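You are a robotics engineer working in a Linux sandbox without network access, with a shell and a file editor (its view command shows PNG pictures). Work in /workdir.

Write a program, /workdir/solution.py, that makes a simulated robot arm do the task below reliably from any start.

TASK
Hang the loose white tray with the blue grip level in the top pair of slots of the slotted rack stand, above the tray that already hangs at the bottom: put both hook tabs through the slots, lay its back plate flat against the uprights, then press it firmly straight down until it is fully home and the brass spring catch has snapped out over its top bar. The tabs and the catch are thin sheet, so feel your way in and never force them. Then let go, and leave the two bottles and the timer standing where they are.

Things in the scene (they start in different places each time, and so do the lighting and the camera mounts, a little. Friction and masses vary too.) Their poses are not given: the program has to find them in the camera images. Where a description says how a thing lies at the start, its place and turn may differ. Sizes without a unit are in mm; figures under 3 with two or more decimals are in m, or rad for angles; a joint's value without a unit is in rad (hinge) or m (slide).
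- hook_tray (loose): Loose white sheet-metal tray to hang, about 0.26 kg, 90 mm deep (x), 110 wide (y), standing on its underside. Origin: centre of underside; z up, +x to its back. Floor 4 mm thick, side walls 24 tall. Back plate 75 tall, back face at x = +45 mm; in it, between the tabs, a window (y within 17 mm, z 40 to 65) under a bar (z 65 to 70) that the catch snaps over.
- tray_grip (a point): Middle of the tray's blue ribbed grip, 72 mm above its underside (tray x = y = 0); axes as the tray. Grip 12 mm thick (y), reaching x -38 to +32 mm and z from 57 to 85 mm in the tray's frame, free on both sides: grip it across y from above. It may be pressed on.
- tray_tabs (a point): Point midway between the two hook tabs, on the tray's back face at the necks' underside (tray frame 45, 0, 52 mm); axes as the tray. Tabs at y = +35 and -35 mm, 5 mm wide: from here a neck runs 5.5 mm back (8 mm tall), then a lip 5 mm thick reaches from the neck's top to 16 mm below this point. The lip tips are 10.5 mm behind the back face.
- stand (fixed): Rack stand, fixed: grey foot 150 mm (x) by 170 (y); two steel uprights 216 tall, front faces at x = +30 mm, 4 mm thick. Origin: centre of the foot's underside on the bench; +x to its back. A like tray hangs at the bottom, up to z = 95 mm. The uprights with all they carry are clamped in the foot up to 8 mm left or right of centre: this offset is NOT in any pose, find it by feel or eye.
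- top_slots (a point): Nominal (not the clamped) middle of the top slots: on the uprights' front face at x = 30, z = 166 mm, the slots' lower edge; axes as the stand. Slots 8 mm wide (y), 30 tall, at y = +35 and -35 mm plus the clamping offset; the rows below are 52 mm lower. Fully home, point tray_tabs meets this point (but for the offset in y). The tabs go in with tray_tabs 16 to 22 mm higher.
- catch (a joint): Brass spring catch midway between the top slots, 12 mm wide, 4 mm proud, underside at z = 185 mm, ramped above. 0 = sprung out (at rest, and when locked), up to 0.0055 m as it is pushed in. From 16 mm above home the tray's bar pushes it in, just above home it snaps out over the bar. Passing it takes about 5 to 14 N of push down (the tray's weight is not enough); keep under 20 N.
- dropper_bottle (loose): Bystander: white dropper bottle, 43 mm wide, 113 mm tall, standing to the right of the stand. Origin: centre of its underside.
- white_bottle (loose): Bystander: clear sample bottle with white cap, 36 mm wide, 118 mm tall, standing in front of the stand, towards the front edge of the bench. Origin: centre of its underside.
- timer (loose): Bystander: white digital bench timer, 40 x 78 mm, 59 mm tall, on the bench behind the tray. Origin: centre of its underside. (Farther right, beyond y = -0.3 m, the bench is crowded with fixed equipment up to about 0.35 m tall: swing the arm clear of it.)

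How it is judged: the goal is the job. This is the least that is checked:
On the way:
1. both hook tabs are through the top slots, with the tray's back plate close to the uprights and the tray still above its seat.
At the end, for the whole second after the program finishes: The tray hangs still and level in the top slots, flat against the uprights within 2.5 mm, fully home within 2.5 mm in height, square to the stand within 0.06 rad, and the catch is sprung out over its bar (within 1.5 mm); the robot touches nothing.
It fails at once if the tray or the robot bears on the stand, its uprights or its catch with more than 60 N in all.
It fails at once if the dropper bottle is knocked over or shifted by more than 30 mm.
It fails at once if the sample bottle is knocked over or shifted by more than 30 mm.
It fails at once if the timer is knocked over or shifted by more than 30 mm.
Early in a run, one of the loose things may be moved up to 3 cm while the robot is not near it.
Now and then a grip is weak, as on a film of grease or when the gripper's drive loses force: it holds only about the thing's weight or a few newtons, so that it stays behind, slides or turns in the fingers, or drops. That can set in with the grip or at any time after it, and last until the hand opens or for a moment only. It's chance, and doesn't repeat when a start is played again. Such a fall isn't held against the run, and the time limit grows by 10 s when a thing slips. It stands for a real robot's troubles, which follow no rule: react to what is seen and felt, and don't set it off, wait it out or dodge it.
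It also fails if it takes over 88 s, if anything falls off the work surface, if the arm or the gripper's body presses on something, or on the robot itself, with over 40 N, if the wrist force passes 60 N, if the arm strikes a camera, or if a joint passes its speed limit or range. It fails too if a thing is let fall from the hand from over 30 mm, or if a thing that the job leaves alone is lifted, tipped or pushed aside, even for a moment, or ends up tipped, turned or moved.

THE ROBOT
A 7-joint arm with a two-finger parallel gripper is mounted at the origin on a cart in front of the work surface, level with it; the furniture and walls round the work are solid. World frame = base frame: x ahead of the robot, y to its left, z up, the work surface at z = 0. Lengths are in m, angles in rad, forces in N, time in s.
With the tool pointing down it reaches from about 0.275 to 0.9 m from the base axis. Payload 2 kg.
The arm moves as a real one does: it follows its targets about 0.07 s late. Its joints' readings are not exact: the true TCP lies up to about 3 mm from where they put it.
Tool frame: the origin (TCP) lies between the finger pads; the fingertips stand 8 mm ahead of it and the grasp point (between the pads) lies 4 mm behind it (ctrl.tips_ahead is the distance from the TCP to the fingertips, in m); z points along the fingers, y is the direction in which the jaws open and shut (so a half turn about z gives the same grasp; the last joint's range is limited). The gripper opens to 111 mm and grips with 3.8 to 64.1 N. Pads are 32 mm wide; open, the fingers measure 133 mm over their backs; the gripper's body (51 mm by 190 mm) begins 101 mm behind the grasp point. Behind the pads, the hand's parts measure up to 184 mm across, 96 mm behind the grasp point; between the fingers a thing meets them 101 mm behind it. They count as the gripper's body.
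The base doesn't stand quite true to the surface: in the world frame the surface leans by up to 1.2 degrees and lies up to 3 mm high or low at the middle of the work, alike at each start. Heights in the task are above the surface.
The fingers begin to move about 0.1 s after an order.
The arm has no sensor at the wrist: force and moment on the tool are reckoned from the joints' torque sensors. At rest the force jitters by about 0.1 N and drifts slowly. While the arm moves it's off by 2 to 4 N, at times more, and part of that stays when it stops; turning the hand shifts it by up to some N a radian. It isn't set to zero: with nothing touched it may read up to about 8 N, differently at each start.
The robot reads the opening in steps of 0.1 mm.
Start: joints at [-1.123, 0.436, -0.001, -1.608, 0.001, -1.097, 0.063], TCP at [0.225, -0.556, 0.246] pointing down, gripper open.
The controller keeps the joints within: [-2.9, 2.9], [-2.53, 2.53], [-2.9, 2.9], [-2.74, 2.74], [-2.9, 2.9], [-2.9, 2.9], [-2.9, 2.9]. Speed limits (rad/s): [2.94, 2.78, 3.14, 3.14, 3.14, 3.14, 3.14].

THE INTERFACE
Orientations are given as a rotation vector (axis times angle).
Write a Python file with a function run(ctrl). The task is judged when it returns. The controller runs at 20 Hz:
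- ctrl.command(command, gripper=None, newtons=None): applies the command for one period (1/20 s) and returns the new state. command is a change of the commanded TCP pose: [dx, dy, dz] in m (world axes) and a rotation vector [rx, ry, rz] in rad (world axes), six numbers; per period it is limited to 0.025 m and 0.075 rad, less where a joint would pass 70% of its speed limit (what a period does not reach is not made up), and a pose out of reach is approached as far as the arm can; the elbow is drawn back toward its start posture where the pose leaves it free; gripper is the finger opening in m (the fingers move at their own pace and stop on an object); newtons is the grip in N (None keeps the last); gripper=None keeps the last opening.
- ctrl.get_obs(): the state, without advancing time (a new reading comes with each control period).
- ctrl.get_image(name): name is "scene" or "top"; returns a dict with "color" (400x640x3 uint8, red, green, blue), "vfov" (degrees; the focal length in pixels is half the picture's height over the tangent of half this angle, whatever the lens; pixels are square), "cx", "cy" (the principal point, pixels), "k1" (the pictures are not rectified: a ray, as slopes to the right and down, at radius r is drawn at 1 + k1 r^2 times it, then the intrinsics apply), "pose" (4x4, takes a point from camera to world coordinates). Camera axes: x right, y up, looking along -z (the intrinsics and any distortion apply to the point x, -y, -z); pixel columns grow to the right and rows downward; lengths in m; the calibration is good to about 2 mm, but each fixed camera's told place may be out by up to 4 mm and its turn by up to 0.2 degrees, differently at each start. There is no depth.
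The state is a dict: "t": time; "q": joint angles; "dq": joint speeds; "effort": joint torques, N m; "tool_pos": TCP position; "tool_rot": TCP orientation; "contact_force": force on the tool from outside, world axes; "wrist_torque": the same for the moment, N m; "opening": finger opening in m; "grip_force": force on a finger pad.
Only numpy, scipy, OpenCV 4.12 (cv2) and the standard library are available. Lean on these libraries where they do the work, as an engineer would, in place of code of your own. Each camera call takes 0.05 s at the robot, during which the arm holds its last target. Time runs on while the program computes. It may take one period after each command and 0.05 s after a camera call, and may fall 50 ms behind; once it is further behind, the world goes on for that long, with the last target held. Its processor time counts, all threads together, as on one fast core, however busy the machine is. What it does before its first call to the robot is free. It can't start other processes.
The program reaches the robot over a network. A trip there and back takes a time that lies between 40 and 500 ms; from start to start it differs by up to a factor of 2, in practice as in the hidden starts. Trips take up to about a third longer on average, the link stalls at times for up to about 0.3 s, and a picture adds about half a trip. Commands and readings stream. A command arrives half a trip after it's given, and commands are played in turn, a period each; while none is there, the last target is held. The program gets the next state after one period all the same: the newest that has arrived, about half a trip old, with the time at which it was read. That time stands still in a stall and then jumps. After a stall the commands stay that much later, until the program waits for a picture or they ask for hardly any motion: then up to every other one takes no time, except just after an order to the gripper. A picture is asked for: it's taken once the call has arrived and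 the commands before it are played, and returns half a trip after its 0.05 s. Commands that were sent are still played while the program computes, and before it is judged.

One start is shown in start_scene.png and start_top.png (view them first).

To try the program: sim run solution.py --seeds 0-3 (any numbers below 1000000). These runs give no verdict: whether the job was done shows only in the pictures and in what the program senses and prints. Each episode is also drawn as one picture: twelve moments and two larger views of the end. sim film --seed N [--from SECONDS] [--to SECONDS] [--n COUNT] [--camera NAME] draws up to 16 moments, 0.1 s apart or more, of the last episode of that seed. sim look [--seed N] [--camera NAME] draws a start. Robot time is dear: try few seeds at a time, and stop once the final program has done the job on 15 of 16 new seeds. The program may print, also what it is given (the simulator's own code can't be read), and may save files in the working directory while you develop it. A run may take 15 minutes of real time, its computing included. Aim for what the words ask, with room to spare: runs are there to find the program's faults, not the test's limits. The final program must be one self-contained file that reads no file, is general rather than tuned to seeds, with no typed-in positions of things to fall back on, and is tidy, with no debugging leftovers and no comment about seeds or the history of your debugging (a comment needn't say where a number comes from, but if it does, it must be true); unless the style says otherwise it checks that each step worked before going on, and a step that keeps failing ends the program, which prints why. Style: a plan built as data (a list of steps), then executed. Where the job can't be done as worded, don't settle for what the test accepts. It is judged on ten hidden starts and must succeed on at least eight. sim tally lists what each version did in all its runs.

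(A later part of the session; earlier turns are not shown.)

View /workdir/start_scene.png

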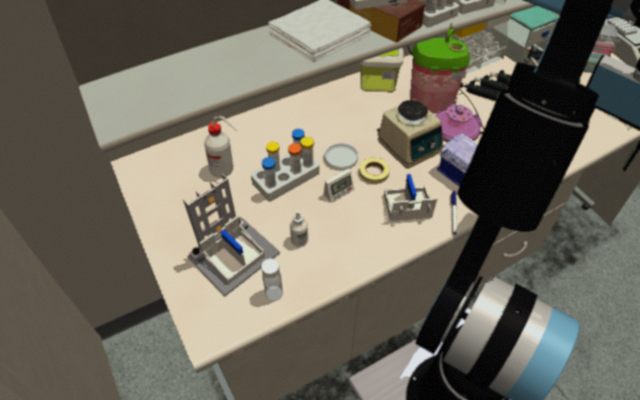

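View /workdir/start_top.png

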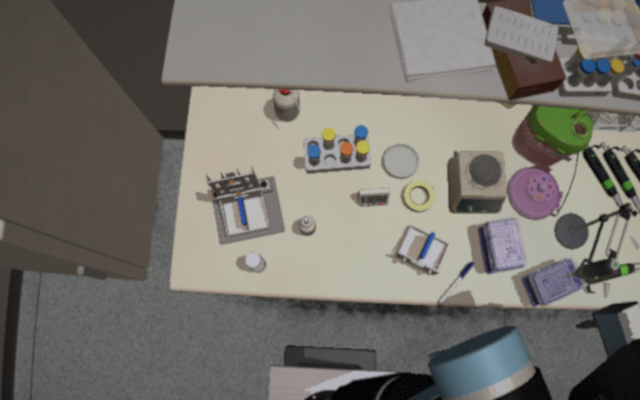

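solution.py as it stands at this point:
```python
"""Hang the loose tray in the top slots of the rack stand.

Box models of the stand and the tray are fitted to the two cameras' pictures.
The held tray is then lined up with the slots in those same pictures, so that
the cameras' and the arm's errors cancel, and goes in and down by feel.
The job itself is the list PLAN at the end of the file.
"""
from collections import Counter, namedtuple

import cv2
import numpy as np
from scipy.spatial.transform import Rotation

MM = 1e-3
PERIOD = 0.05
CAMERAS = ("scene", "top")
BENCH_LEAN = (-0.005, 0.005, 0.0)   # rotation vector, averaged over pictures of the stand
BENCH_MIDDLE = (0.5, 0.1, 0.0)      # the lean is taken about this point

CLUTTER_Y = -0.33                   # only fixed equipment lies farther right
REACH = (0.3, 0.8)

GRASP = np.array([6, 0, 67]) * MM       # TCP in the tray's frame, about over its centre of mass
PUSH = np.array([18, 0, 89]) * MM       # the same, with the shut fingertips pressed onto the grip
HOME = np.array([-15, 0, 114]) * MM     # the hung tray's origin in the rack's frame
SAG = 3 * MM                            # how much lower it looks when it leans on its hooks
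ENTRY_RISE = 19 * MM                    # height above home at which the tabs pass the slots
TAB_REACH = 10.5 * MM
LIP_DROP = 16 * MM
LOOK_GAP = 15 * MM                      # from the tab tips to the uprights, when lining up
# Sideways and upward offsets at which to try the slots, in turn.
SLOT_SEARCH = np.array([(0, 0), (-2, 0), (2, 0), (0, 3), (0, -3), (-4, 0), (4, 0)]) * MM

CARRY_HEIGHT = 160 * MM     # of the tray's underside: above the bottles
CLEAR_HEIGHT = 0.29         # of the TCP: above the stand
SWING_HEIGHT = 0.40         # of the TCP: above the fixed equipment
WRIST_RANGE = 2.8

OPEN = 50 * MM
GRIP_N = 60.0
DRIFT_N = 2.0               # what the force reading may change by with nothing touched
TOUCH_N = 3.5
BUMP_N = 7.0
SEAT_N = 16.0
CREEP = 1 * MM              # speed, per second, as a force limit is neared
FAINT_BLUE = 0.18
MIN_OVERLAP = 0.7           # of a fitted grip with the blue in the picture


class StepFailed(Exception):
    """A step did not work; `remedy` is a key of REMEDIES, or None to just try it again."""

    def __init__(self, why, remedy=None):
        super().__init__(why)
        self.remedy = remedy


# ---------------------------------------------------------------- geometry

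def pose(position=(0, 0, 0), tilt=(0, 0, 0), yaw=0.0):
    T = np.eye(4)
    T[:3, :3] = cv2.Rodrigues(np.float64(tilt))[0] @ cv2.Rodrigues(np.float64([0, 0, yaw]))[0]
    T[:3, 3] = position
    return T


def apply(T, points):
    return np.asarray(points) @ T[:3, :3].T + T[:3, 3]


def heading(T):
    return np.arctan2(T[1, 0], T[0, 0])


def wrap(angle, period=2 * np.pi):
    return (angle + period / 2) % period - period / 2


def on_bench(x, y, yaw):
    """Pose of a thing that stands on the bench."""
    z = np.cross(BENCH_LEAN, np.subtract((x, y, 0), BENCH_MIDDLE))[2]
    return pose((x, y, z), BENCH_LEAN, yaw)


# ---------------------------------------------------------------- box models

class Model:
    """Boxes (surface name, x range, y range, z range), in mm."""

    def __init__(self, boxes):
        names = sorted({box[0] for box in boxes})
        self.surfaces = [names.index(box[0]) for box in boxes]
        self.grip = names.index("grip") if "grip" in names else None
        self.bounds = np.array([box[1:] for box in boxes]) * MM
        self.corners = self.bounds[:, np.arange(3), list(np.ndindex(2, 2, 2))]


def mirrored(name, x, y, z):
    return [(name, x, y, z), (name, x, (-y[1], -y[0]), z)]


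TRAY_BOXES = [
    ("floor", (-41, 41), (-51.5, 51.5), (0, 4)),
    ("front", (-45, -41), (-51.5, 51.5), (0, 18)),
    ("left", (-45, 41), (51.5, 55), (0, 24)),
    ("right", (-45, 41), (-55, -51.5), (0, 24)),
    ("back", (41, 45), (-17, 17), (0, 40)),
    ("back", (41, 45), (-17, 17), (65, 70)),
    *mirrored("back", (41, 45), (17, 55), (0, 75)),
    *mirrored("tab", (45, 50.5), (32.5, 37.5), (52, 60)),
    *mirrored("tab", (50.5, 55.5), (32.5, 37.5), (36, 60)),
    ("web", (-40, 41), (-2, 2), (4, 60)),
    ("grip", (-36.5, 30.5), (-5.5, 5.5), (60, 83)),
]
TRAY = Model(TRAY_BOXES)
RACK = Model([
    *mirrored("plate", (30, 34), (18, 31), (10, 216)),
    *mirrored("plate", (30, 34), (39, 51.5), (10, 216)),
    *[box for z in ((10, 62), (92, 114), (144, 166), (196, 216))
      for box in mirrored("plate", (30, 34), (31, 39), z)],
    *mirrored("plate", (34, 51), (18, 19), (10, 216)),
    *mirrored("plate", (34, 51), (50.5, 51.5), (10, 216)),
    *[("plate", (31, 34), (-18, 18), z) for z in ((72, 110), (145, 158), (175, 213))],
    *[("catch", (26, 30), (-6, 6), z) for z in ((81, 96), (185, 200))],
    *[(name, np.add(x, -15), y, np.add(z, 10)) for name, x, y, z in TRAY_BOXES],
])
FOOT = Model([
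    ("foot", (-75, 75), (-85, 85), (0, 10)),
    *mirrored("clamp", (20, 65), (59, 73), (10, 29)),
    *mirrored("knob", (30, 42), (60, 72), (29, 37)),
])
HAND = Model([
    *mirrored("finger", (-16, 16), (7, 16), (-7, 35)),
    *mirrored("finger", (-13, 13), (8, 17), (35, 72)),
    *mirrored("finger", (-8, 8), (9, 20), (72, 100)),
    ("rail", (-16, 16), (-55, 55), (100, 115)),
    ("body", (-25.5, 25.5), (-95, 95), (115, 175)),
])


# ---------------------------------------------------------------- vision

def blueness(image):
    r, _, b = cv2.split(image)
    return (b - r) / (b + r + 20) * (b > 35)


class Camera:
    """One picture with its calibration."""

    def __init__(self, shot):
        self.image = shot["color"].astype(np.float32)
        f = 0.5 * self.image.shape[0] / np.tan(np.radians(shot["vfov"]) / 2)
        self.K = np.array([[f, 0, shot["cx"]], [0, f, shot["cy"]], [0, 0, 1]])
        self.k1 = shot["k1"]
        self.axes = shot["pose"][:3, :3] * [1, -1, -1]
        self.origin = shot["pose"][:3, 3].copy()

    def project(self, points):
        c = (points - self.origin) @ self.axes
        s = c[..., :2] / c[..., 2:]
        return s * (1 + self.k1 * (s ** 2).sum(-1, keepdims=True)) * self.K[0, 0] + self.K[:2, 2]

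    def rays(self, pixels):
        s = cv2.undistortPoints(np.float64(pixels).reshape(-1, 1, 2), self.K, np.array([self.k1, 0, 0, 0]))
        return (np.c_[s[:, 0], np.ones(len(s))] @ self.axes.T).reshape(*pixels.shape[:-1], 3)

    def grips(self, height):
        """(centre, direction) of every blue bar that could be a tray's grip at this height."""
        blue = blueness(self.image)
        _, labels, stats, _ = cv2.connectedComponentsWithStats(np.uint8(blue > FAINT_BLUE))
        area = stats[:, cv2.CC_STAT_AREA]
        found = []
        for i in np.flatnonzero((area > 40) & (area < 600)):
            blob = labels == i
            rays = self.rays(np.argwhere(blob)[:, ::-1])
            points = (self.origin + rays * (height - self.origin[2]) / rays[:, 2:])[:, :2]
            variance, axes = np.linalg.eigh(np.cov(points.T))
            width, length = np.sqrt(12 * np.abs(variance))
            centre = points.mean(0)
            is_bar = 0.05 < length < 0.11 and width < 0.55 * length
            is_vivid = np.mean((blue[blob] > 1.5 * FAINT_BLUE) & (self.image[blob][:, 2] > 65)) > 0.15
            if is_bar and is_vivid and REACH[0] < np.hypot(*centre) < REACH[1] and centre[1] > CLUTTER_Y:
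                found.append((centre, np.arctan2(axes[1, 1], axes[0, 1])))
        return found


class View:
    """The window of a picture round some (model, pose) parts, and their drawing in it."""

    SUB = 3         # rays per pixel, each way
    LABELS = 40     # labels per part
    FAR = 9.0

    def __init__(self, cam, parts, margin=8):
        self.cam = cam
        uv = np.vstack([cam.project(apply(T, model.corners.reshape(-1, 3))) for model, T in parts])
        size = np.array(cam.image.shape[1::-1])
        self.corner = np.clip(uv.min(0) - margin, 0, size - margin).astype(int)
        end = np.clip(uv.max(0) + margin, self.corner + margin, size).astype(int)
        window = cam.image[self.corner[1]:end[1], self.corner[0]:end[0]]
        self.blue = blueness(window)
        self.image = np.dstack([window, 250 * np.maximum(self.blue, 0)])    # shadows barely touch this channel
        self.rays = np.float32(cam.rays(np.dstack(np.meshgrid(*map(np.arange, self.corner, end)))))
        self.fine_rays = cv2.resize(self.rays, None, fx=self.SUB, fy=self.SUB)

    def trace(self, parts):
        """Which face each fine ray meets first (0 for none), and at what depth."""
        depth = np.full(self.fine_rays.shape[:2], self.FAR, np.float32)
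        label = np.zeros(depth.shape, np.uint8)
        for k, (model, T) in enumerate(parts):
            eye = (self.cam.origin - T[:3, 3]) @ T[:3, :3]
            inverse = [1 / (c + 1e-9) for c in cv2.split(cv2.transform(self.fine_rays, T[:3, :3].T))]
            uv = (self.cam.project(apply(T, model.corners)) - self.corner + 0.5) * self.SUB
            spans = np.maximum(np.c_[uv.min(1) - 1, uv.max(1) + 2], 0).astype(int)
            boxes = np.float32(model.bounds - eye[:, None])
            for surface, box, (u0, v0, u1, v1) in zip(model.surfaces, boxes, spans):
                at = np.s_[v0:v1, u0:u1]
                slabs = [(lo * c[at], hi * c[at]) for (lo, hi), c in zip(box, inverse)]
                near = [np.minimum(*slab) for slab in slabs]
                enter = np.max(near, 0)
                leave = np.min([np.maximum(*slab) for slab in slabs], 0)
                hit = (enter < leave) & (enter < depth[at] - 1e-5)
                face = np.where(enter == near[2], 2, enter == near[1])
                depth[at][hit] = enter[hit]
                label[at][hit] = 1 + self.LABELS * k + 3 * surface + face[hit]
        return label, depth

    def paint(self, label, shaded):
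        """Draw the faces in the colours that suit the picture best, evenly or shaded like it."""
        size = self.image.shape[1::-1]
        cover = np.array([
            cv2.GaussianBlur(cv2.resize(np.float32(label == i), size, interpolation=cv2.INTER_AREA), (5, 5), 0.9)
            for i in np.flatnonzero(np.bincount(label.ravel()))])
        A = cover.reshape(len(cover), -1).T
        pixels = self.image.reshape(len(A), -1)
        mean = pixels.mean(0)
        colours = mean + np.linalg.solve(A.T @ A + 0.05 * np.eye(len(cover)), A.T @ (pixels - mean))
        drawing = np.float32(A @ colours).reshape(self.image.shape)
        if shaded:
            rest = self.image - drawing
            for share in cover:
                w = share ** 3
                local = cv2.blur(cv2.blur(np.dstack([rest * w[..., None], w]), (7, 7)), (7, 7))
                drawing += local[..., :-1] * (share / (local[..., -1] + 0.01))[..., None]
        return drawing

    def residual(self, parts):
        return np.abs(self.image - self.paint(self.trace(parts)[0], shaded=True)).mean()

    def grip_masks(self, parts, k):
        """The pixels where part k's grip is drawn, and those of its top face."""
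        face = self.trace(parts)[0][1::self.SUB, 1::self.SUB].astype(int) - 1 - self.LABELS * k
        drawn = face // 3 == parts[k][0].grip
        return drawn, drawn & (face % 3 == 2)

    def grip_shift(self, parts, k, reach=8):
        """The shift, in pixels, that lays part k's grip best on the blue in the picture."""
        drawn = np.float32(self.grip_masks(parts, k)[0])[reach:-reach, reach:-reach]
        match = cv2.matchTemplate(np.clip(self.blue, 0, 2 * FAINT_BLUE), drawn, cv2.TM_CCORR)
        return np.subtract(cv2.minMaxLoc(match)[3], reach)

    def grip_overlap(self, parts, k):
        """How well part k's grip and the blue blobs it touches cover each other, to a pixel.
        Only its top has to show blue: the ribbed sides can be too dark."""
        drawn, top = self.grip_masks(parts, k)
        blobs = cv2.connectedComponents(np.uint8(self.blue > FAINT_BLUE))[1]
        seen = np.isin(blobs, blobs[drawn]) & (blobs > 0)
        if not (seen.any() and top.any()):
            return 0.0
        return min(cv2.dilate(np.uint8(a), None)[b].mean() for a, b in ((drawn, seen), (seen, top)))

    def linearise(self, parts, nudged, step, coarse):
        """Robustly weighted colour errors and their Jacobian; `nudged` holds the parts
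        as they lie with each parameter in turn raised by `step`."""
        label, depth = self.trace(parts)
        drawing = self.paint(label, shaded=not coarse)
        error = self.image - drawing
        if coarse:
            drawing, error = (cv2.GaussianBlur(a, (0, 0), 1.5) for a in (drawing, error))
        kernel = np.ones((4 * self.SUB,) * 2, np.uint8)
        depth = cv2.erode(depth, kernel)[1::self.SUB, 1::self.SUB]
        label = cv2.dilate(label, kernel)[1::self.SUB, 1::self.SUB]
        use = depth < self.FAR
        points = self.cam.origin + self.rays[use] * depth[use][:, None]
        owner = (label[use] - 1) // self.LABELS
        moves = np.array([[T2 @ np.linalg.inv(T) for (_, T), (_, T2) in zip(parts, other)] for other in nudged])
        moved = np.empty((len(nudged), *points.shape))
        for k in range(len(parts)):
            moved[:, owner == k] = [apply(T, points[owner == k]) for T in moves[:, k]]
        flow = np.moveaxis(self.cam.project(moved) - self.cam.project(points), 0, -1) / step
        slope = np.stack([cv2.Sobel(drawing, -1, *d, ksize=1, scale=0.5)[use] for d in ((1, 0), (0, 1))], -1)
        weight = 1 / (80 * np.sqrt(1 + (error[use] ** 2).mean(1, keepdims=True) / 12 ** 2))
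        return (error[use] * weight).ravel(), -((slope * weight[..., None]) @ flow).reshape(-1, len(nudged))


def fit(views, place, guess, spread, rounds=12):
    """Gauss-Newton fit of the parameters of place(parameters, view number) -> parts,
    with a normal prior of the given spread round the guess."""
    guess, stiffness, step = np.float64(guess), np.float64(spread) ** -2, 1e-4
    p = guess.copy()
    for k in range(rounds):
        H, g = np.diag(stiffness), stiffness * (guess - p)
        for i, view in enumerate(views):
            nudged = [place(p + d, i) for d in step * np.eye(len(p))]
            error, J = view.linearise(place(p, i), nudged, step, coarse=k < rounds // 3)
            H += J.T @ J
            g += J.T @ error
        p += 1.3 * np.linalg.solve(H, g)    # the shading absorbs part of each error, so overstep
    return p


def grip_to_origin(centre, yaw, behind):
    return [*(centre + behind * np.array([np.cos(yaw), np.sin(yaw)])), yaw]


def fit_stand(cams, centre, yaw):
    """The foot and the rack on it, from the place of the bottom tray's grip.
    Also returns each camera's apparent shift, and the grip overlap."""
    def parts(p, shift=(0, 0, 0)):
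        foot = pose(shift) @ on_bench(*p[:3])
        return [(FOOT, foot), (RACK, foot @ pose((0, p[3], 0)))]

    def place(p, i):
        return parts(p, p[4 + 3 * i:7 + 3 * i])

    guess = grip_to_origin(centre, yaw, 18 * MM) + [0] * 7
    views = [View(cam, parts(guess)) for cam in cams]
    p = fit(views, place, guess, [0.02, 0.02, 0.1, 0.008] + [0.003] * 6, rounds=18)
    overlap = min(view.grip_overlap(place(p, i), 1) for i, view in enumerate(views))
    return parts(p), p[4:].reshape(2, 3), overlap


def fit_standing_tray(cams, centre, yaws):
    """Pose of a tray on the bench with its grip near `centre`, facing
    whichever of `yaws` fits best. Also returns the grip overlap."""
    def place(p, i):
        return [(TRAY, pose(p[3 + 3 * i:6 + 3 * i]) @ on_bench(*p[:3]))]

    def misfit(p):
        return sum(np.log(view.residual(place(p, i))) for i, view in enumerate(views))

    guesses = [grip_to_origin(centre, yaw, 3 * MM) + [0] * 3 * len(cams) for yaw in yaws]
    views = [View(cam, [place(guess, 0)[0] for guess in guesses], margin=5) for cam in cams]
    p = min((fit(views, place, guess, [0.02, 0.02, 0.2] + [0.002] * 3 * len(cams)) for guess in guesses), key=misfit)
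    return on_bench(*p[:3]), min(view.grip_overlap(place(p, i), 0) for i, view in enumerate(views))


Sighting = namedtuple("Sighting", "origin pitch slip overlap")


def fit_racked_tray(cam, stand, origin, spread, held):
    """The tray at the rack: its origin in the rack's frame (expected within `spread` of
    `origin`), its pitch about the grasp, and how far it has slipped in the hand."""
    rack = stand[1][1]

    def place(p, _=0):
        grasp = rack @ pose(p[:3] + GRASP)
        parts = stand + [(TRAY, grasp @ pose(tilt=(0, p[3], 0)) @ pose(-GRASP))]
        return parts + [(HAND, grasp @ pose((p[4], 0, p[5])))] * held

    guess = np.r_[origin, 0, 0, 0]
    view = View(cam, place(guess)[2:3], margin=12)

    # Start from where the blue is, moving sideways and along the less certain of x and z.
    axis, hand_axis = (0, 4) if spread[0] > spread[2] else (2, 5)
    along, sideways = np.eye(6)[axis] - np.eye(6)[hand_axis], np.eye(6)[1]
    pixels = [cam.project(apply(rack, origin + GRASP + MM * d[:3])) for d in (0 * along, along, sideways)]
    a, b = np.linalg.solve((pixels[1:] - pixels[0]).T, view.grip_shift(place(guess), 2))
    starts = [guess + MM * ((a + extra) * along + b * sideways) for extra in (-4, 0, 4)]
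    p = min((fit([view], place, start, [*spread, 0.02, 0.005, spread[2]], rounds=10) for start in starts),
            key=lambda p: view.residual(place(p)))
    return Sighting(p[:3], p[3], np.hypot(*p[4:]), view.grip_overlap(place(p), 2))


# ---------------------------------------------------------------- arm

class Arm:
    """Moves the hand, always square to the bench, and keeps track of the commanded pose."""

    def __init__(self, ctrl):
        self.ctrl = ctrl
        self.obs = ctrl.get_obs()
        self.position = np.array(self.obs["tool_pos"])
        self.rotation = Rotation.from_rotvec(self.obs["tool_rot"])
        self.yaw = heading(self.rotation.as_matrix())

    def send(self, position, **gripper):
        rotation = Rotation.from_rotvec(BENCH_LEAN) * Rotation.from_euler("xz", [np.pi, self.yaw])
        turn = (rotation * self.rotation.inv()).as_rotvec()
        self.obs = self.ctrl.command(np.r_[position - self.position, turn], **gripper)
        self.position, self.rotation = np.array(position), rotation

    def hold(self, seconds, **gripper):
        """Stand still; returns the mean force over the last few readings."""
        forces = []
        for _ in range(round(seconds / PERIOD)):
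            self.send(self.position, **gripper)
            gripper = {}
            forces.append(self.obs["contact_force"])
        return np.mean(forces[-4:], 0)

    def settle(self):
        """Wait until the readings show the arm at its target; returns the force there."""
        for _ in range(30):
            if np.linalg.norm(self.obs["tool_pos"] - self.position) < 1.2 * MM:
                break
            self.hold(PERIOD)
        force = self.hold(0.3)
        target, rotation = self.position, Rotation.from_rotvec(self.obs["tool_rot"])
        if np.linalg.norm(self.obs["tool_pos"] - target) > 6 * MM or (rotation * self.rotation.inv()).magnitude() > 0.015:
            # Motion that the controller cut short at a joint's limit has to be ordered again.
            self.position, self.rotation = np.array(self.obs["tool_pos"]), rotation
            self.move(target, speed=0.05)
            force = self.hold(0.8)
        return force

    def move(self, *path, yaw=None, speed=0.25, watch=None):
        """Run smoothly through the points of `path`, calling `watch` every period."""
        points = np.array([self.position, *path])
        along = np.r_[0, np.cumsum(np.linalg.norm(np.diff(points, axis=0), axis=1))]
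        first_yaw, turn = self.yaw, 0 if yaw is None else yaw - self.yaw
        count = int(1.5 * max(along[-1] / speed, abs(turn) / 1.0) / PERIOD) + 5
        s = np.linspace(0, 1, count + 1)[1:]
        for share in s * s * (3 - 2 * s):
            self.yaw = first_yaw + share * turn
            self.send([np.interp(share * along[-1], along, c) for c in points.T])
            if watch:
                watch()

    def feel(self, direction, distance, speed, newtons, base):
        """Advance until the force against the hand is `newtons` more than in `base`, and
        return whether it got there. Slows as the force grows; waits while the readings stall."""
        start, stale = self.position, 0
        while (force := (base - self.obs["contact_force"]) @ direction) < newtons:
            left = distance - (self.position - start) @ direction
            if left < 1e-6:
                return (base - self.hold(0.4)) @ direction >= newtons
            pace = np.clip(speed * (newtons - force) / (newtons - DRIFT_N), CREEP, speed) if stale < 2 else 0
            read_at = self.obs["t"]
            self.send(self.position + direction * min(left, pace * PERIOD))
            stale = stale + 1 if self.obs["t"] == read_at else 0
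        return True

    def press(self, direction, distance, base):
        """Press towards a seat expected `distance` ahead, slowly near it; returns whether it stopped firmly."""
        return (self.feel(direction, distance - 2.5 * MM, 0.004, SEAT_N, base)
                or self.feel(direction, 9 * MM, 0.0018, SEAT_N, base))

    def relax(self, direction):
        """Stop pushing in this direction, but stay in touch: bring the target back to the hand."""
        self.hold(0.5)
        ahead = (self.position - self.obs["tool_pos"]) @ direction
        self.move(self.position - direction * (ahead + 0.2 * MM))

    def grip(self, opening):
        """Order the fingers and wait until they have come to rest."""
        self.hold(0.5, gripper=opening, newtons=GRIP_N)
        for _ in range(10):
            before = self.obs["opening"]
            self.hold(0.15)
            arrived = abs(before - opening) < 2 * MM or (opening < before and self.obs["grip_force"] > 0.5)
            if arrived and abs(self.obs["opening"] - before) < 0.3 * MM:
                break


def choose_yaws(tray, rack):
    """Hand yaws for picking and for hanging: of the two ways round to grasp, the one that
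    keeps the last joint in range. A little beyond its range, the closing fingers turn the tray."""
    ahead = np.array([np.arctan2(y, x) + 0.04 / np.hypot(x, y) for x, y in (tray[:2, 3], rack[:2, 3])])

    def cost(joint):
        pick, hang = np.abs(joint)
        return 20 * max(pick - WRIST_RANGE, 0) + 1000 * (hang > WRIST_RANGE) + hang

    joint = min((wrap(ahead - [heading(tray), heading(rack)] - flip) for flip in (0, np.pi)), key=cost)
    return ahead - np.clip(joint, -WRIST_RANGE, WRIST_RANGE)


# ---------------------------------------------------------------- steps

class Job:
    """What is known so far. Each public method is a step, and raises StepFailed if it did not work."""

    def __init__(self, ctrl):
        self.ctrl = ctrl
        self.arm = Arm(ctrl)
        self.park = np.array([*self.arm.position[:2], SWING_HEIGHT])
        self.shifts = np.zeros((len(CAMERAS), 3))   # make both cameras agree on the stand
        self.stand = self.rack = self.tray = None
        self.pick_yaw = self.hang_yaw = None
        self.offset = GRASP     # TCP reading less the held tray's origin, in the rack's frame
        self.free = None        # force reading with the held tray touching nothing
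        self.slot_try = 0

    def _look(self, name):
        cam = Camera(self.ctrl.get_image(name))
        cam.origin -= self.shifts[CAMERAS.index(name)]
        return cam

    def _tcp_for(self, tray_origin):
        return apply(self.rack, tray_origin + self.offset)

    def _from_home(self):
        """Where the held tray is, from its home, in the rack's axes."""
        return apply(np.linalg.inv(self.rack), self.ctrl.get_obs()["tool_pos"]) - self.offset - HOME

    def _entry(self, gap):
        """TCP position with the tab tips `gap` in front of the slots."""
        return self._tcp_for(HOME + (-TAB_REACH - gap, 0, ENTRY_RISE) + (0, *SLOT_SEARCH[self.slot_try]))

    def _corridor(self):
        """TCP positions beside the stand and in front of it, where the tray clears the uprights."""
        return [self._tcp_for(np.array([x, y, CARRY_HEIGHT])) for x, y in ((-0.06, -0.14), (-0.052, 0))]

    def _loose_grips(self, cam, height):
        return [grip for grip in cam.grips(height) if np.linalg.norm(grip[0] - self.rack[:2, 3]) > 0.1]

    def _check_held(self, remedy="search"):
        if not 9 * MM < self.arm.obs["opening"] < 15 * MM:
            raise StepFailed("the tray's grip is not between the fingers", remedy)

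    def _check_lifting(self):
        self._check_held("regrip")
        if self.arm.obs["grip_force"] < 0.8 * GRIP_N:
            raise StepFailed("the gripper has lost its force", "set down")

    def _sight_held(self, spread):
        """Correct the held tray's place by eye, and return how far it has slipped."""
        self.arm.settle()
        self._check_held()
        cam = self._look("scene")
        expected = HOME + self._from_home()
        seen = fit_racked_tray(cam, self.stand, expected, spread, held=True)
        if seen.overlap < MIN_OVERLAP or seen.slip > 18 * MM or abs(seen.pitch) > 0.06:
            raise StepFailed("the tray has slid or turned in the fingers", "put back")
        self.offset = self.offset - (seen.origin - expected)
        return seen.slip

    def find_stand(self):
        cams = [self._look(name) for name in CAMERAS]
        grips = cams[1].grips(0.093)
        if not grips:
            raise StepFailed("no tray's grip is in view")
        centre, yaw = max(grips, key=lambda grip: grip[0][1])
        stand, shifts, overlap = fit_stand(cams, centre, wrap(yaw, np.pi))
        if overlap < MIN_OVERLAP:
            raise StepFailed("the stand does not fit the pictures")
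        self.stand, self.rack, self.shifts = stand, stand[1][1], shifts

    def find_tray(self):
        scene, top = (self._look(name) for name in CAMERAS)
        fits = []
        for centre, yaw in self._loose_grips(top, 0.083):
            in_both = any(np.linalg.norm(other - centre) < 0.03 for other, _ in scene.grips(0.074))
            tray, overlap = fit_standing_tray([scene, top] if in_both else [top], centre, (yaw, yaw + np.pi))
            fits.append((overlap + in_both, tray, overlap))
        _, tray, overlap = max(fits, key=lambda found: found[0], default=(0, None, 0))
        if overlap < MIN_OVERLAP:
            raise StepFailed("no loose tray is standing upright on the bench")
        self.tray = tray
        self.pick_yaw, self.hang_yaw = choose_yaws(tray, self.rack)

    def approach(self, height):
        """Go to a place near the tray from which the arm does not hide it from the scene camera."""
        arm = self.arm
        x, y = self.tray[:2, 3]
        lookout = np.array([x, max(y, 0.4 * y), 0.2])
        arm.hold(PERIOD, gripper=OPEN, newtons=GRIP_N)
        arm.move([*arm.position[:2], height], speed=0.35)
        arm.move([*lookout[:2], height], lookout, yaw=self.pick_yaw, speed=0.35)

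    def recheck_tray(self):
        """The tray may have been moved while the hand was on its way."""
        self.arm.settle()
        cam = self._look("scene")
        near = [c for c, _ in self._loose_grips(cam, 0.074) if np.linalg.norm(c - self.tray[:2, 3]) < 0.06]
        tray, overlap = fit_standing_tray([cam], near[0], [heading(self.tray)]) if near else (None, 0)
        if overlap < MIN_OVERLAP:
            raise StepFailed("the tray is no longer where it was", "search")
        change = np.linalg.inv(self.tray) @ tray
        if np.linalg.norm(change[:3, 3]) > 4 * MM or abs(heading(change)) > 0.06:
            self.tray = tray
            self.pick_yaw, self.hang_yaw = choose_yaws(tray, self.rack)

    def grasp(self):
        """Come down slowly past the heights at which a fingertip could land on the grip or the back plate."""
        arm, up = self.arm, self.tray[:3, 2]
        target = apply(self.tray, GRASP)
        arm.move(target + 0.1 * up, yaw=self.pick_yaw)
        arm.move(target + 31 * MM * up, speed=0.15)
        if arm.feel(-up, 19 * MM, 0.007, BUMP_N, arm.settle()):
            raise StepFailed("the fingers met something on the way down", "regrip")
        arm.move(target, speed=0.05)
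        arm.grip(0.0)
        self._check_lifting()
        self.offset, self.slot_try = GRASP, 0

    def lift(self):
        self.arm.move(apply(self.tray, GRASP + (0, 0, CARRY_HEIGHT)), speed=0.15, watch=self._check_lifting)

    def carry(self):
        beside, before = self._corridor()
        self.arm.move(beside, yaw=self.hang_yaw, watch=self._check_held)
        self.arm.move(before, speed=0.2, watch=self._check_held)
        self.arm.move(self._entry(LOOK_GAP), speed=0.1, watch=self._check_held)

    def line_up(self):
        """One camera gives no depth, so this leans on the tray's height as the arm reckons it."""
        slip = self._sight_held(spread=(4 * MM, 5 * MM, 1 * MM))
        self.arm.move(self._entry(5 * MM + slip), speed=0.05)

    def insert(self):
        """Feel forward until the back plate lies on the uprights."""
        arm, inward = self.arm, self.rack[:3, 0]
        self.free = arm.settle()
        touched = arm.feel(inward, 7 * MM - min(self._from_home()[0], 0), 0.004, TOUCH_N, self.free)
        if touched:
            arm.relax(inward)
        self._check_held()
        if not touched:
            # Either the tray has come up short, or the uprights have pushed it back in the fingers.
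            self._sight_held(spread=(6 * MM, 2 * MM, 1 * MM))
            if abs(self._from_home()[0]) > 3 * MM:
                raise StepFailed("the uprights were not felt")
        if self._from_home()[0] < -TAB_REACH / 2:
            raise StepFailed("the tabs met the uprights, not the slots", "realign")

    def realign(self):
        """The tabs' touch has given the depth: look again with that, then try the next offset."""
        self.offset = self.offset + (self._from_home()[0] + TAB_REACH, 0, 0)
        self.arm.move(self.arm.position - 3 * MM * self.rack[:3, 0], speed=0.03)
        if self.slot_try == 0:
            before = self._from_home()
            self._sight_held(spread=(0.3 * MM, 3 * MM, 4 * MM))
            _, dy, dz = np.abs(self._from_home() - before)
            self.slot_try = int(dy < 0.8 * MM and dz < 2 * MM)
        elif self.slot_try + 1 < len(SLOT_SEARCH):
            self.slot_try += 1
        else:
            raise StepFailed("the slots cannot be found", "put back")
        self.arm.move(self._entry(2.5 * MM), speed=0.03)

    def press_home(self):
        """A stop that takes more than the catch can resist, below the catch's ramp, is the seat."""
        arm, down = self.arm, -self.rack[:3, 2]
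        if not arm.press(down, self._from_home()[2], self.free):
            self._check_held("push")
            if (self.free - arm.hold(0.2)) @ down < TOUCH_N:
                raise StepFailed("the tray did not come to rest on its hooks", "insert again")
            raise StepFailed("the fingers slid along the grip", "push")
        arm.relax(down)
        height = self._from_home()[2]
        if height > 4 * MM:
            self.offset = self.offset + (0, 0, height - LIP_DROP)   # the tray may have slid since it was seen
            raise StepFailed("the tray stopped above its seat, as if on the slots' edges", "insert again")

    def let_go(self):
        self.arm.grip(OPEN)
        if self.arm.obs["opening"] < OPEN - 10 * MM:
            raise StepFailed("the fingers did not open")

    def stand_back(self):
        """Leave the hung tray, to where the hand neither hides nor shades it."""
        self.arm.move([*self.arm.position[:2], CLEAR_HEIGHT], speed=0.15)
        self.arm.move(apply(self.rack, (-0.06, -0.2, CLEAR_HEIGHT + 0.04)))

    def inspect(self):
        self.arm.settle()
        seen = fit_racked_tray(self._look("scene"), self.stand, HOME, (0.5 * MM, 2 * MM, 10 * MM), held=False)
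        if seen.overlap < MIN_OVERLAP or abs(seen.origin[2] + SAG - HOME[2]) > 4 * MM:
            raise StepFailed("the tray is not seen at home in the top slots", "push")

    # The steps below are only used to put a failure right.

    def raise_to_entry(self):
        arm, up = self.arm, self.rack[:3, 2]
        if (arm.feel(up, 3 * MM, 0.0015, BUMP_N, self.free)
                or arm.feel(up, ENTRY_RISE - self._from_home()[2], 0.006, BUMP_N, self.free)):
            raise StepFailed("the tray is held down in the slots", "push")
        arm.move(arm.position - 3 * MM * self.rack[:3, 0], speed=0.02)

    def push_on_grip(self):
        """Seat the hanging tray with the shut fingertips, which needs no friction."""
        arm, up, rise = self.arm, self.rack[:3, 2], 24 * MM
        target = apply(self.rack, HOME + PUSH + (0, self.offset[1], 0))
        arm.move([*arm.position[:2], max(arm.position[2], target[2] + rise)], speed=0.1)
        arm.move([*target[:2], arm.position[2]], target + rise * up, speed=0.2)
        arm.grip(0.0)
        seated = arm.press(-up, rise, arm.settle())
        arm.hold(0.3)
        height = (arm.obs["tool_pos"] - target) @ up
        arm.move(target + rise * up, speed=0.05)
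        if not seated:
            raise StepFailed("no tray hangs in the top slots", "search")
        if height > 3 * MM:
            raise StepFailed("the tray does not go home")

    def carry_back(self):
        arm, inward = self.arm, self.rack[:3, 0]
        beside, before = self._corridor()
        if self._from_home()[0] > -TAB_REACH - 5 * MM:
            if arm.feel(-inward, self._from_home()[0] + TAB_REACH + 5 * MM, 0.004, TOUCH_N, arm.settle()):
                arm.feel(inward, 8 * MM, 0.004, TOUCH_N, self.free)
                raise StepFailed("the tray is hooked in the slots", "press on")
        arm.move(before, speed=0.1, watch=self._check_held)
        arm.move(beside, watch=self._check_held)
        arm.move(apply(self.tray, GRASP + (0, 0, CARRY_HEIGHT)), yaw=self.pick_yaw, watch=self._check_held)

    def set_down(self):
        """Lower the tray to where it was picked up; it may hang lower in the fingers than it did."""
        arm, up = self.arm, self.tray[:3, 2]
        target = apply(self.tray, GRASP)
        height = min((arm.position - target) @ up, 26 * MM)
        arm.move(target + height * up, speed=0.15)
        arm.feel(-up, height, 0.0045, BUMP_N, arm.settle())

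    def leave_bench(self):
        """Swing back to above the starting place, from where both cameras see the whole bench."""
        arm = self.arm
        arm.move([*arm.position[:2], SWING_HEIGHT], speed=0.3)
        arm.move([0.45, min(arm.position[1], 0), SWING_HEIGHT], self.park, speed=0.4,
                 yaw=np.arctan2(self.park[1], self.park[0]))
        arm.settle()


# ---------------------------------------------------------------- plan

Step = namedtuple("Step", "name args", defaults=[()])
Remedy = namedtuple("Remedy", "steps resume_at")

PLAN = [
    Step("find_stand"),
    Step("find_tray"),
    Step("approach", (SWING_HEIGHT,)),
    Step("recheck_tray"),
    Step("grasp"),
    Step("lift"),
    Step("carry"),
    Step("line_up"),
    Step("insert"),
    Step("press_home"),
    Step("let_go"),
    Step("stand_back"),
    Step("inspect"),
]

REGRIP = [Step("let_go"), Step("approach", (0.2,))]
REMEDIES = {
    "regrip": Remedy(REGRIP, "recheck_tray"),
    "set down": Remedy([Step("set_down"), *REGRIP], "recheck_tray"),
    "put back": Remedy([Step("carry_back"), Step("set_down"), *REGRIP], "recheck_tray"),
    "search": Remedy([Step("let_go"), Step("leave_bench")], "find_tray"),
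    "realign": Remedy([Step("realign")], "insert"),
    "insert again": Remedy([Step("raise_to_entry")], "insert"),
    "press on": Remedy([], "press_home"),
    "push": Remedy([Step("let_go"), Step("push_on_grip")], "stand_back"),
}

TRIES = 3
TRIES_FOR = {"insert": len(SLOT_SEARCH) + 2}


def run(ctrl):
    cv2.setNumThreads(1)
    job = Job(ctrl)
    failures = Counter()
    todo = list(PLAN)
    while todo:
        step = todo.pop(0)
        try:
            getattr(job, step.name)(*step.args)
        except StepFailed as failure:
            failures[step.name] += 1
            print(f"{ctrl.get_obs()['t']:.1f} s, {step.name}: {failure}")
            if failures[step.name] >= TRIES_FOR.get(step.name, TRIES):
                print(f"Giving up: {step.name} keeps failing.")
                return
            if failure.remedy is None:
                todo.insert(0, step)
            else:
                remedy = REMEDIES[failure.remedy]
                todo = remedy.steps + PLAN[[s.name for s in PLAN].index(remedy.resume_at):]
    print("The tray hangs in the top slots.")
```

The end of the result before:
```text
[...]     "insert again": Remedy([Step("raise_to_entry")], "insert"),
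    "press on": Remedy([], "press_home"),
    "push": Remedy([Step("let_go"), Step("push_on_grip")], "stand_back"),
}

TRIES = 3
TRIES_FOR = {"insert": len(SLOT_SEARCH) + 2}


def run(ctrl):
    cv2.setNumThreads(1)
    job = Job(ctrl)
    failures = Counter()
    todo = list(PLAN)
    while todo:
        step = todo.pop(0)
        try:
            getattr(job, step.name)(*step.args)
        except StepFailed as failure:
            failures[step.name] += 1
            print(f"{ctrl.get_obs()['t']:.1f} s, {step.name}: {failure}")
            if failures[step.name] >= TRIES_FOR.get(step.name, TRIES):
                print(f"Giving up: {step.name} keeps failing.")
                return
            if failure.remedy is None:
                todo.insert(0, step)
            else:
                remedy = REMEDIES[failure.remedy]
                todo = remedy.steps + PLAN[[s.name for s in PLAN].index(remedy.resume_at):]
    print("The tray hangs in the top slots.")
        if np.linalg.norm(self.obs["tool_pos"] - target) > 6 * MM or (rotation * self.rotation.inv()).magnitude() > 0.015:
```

```bash
cd /workdir; python3 - <<'E'
s=open('solution.py').read()
def sub(a,b,n=1):
    global s
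    assert s.count(a)==n,(a,s.count(a))
    s=s.replace(a,b)
sub('''        if np.linalg.norm(self.obs["tool_pos"] - target) > 6 * MM or (rotation * self.rotation.inv()).magnitude() > 0.015:
''','''        off, askew = np.linalg.norm(self.obs["tool_pos"] - target), (rotation * self.rotation.inv()).magnitude()
        if off > 6 * MM or askew > 0.015:
''')
sub('REACH = (0.3, 0.8)\n','REACH = (0.3, 0.8)                  # distances from the base at which a tray is looked for\n')
sub('TAB_REACH = 10.5 * MM\n','TAB_REACH = 10.5 * MM                   # of the tab tips behind the back plate\n')
sub('LIP_DROP = 16 * MM\n','LIP_DROP = 16 * MM                      # of the lips below the tabs\' necks\nGRIP_TOP, GRIP_MIDDLE = 83 * MM, 74 * MM    # heights of the blue, as seen from above and from aside\nLOW_TRAY_Z = 10 * MM                    # underside of the tray that already hangs\n')
sub('grips(0.093)','grips(LOW_TRAY_Z + GRIP_TOP)')
sub('top, 0.083','top, GRIP_TOP')
sub('grips(0.074)','grips(GRIP_MIDDLE)')
sub('''        near = [c for c, _ in self._loose_grips(cam, 0.074) if np.linalg.norm(c - self.tray[:2, 3]) < 0.06]''','''        near = [c for c, _ in self._loose_grips(cam, GRIP_MIDDLE) if np.linalg.norm(c - self.tray[:2, 3]) < 0.06]''')
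sub('WRIST_RANGE = 2.8\n','WRIST_RANGE = 2.8\nWRIST_OFFSET = 0.04         # of the TCP to the right of the arm\'s plane\n')
sub('+ 0.04 / np.hypot(x, y) for x, y in (tray[:2, 3], rack[:2, 3])])','+ WRIST_OFFSET / np.hypot(x, y) for x, y in (tray[:2, 3], rack[:2, 3])])')
sub('FAINT_BLUE = 0.18\n','FAINT_BLUE = 0.18           # least blueness of a grip\'s pixel\n')
sub('TRIES_FOR = {"insert": len(SLOT_SEARCH) + 2}','TRIES_FOR = {"insert": len(SLOT_SEARCH) + 2, "inspect": 2}')
sub('''as if on the slots' edges", "insert again")
''','''as if on the slots' edges", "insert again")
        print(f"Seated {height / MM:+.1f} mm from the expected height.")
''')
sub('''            raise StepFailed("the tray does not go home")
''','''            raise StepFailed("the tray does not go home")
        print(f"Pushed home, {height / MM:+.1f} mm from the expected height.")
''')
open('solution.py','w').write(s)
E
awk 'length>120' solution.py; sim run solution.py --seeds 200-207 | grep -v drawn
```

```text
seed 200: ran (47.13 s, 2.88 s of it while the program computed)
  peaks (forces smoothed over 0.04 s; joint_speed as a share of its limit): {'wrist_N': 20.77, 'joint_speed': 0.32}
  printed:
    Seated -1.0 mm from the expected height.
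    The tray hangs in the top slots.
seed 201: ran (49.07 s, 3.41 s of it while the program computed)
  peaks (forces smoothed over 0.04 s; joint_speed as a share of its limit): {'wrist_N': 18.29, 'joint_speed': 0.32}
  printed:
    Seated -0.9 mm from the expected height.
    The tray hangs in the top slots.
seed 202: ran (73.99 s, 3.69 s of it while the program computed)
  peaks (forces smoothed over 0.04 s; joint_speed as a share of its limit): {'wrist_N': 19.27, 'joint_speed': 0.21}
  printed:
    14.5 s, lift: the gripper has lost its force
    55.0 s, press_home: the fingers slid along the grip
    Pushed home, +0.1 mm from the expected height.
    The tray hangs in the top slots.
seed 203: ran (67.06 s, 3.21 s of it while the program computed)
  peaks (forces smoothed over 0.04 s; joint_speed as a share of its limit): {'wrist_N': 18.62, 'joint_speed': 0.24}
  printed:
    48.2 s, press_home: the fingers slid along the grip
    Pushed home, +0.3 mm from the expected height.
    The tray hangs in the top slots.
seed 204: ran (44.71 s, 3.38 s of it while the program computed)
  peaks (forces smoothed over 0.04 s; joint_speed as a share of its limit): {'wrist_N': 17.37, 'joint_speed': 0.22}
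  printed:
    Seated +0.2 mm from the expected height.
    The tray hangs in the top slots.
seed 205: ran (43.99 s, 3.24 s of it while the program computed)
  peaks (forces smoothed over 0.04 s; joint_speed as a share of its limit): {'wrist_N': 17.22, 'joint_speed': 0.21}
  printed:
    Seated +0.2 mm from the expected height.
    The tray hangs in the top slots.
seed 206: ran (77.08 s, 3.21 s of it while the program computed)
  peaks (forces smoothed over 0.04 s; joint_speed as a share of its limit): {'wrist_N': 17.86, 'joint_speed': 0.23}
  printed:
    14.9 s, lift: the gripper has lost its force
    58.2 s, press_home: the fingers slid along the grip
    Pushed home, +0.0 mm from the expected height.
    The tray hangs in the top slots.
seed 207: ran (60.68 s, 3.79 s of it while the program computed)
  peaks (forces smoothed over 0.04 s; joint_speed as a share of its limit): {'wrist_N': 18.36, 'joint_speed': 0.34}
  printed:
    15.2 s, grasp: the gripper has lost its force
    Seated -0.4 mm from the expected height.
    The tray hangs in the top slots.
8 run
```

```bash
cd /workdir; sim run solution.py --seeds 208-215 | grep -v drawn; python3 - <<'E'
import cv2,glob,os,numpy as np
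o=[]
for s in range(200,216):
    a=cv2.imread(max(glob.glob(f'pics/film_*_{s}.png'),key=os.path.getmtime))
    c=cv2.resize(a[800:1060,720:1000],None,fx=1.75,fy=1.75,interpolation=2);cv2.putText(c,str(s),(5,25),0,.8,(0,0,255),2);o.append(c)
cv2.imwrite('a.png',np.vstack([np.hstack(o[i:i+4]) for i in range(0,16,4)]))
E
```

View /workdir/a.png

```text
seed 208: ran (48.59 s, 3.42 s of it while the program computed)
  peaks (forces smoothed over 0.04 s; joint_speed as a share of its limit): {'wrist_N': 17.54, 'joint_speed': 0.41}
  printed:
    Seated -0.2 mm from the expected height.
    The tray hangs in the top slots.
seed 209: ran (45.59 s, 2.89 s of it while the program computed)
  peaks (forces smoothed over 0.04 s; joint_speed as a share of its limit): {'wrist_N': 19.85, 'joint_speed': 0.31}
  printed:
    Seated -0.6 mm from the expected height.
    The tray hangs in the top slots.
seed 210: ran (53.53 s, 3.67 s of it while the program computed)
  peaks (forces smoothed over 0.04 s; joint_speed as a share of its limit): {'wrist_N': 19.26, 'joint_speed': 0.74}
  printed:
    Seated -0.4 mm from the expected height.
    The tray hangs in the top slots.
seed 211: ran (52.27 s, 3.65 s of it while the program computed)
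  peaks (forces smoothed over 0.04 s; joint_speed as a share of its limit): {'wrist_N': 18.85, 'joint_speed': 0.3}
  printed:
    Seated -0.5 mm from the expected height.
    The tray hangs in the top slots.
seed 212: ran (73.4 s, 3.77 s of it while the program computed)
  peaks (forces smoothed over 0.04 s; joint_speed as a share of its limit): {'wrist_N': 22.89, 'joint_speed': 0.25}
  printed:
    14.6 s, lift: the gripper has lost its force
    54.6 s, press_home: the fingers slid along the grip
    Pushed home, +0.2 mm from the expected height.
    The tray hangs in the top slots.
seed 213: ran (45.38 s, 3.48 s of it while the program computed)
  peaks (forces smoothed over 0.04 s; joint_speed as a share of its limit): {'wrist_N': 17.36, 'joint_speed': 0.29}
  printed:
    Seated -0.1 mm from the expected height.
    The tray hangs in the top slots.
seed 214: ran (47.11 s, 3.97 s of it while the program computed)
  peaks (forces smoothed over 0.04 s; joint_speed as a share of its limit): {'wrist_N': 16.35, 'joint_speed': 0.21}
  printed:
    Seated -0.6 mm from the expected height.
    The tray hangs in the top slots.
seed 215: ran (52.14 s, 3.44 s of it while the program computed)
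  peaks (forces smoothed over 0.04 s; joint_speed as a share of its limit): {'wrist_N': 17.85, 'joint_speed': 0.37}
  printed:
    Seated -1.5 mm from the expected height.
    The tray hangs in the top slots.
8 run
```

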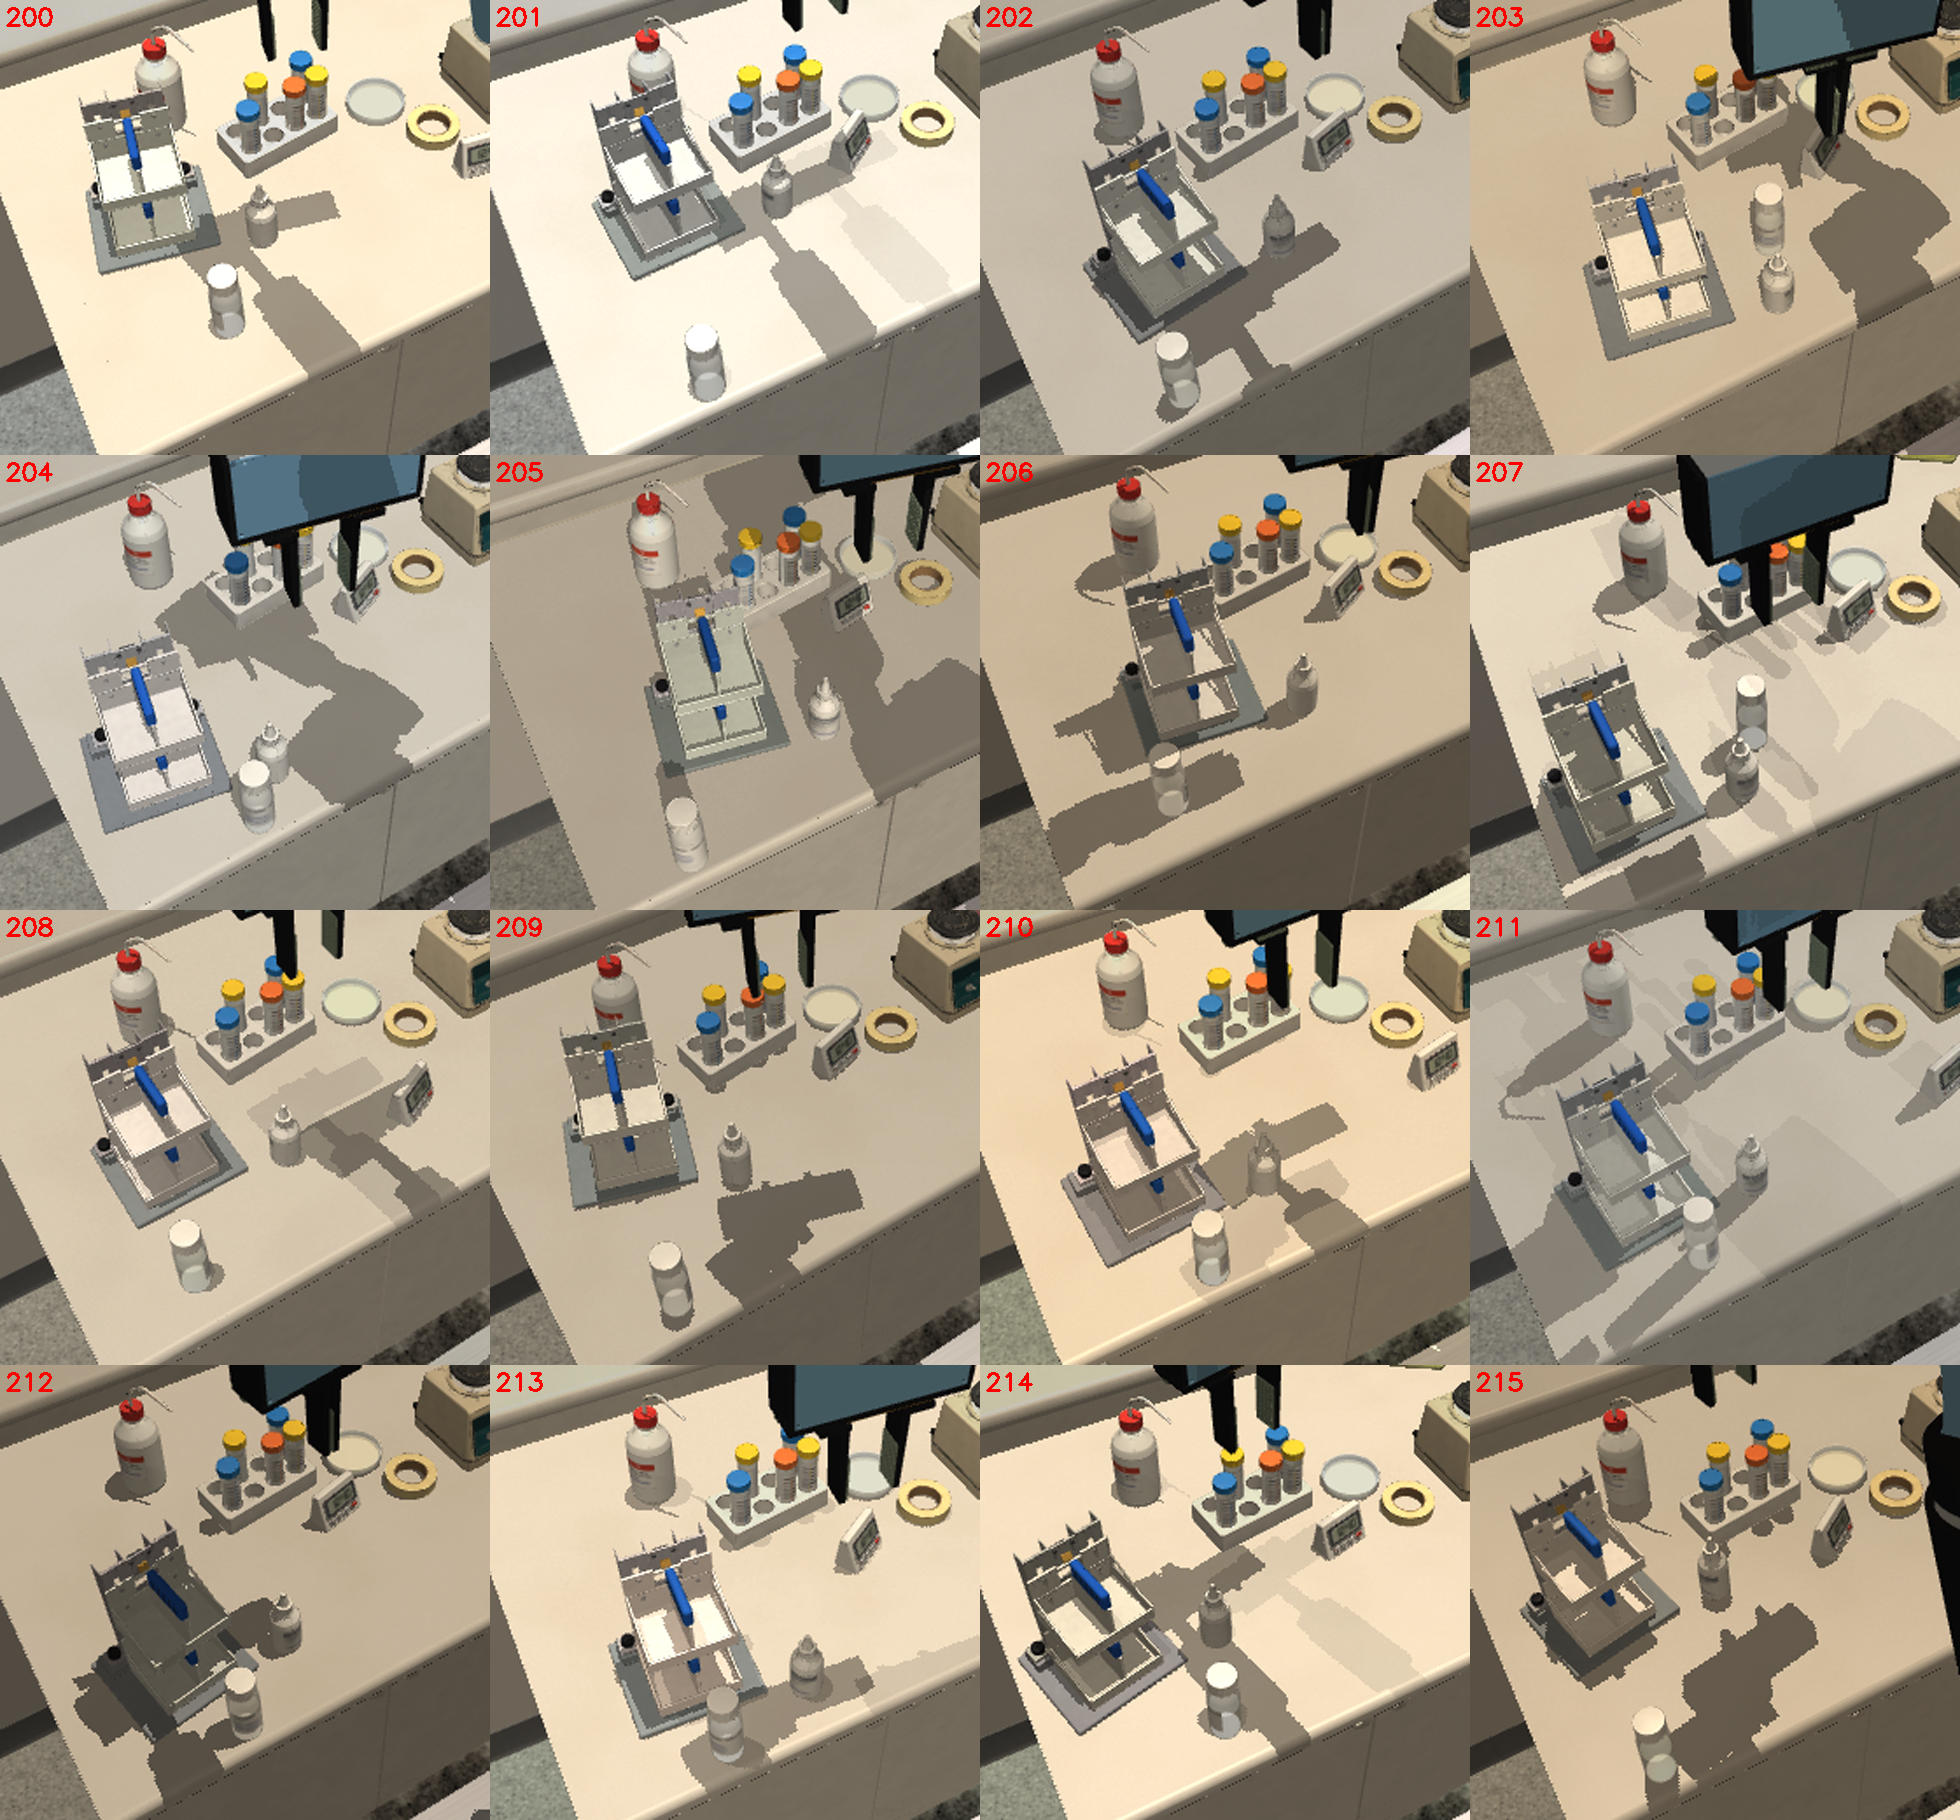

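```bash
cd /workdir; sim tally | tail -25; mkdir -p /tmp/scratch; mv data data0 data2 t?.py v?.py x*.py exp?.py f1.py wrap.py dev.py vis.py cap.py old.py ?.png __pycache__ /tmp/scratch/ 2>/dev/null; ls; grep -nE "DBG|seed|open\(|^import|^from" solution.py
```

```text
versions 1-6: 40 runs
version 7, x_low6.py: 1 runs, on seeds 20; peak wrist force 17 N, highest fall 0 mm, largest shift of a thing to be left alone 0 mm
version 8, x_low13.py: 1 runs, on seeds 21; peak wrist force 19 N, highest fall 0 mm, largest shift of a thing to be left alone 0 mm
version 9, x_search.py: 1 runs, on seeds 22; peak wrist force 18 N, highest fall 0 mm, largest shift of a thing to be left alone 0 mm
version 10, x_side.py: 1 runs, on seeds 23; peak wrist force 15 N, highest fall 0 mm, largest shift of a thing to be left alone 0 mm
version 11, x_weak.py: 1 runs, on seeds 24; peak wrist force 18 N, highest fall 0 mm, largest shift of a thing to be left alone 0 mm
version 12, x_edge.py: 1 runs, on seeds 25; peak wrist force 4 N, highest fall 3 mm, largest shift of a thing to be left alone 0 mm
version 13, cap.py: 28 runs, on seeds 100-127; peak wrist force 0 N, highest fall 0 mm, largest shift of a thing to be left alone 0 mm
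version 14, x_edge.py: 1 runs, on seeds 25; peak wrist force 15 N, highest fall 5 mm, largest shift of a thing to be left alone 0 mm
version 15, x_low13.py: 1 runs, on seeds 21; peak wrist force 40 N, highest fall 0 mm, largest shift of a thing to be left alone 0 mm
version 16, x_edge.py: 1 runs, on seeds 25; peak wrist force 20 N, highest fall 0 mm, largest shift of a thing to be left alone 0 mm
version 17, x.py: 2 runs, on seeds 116,123; peak wrist force 18 N, highest fall 0 mm, largest shift of a thing to be left alone 0 mm
version 18, solution.py as it stands: 16 runs, on seeds 200-215; peak wrist force 23 N, highest fall 0 mm, largest shift of a thing to be left alone 0 mm
pics
solution.py
start_scene.png
start_top.png
8:from collections import Counter, namedtuple
10:import cv2
11:import numpy as np
12:from scipy.spatial.transform import Rotation
```

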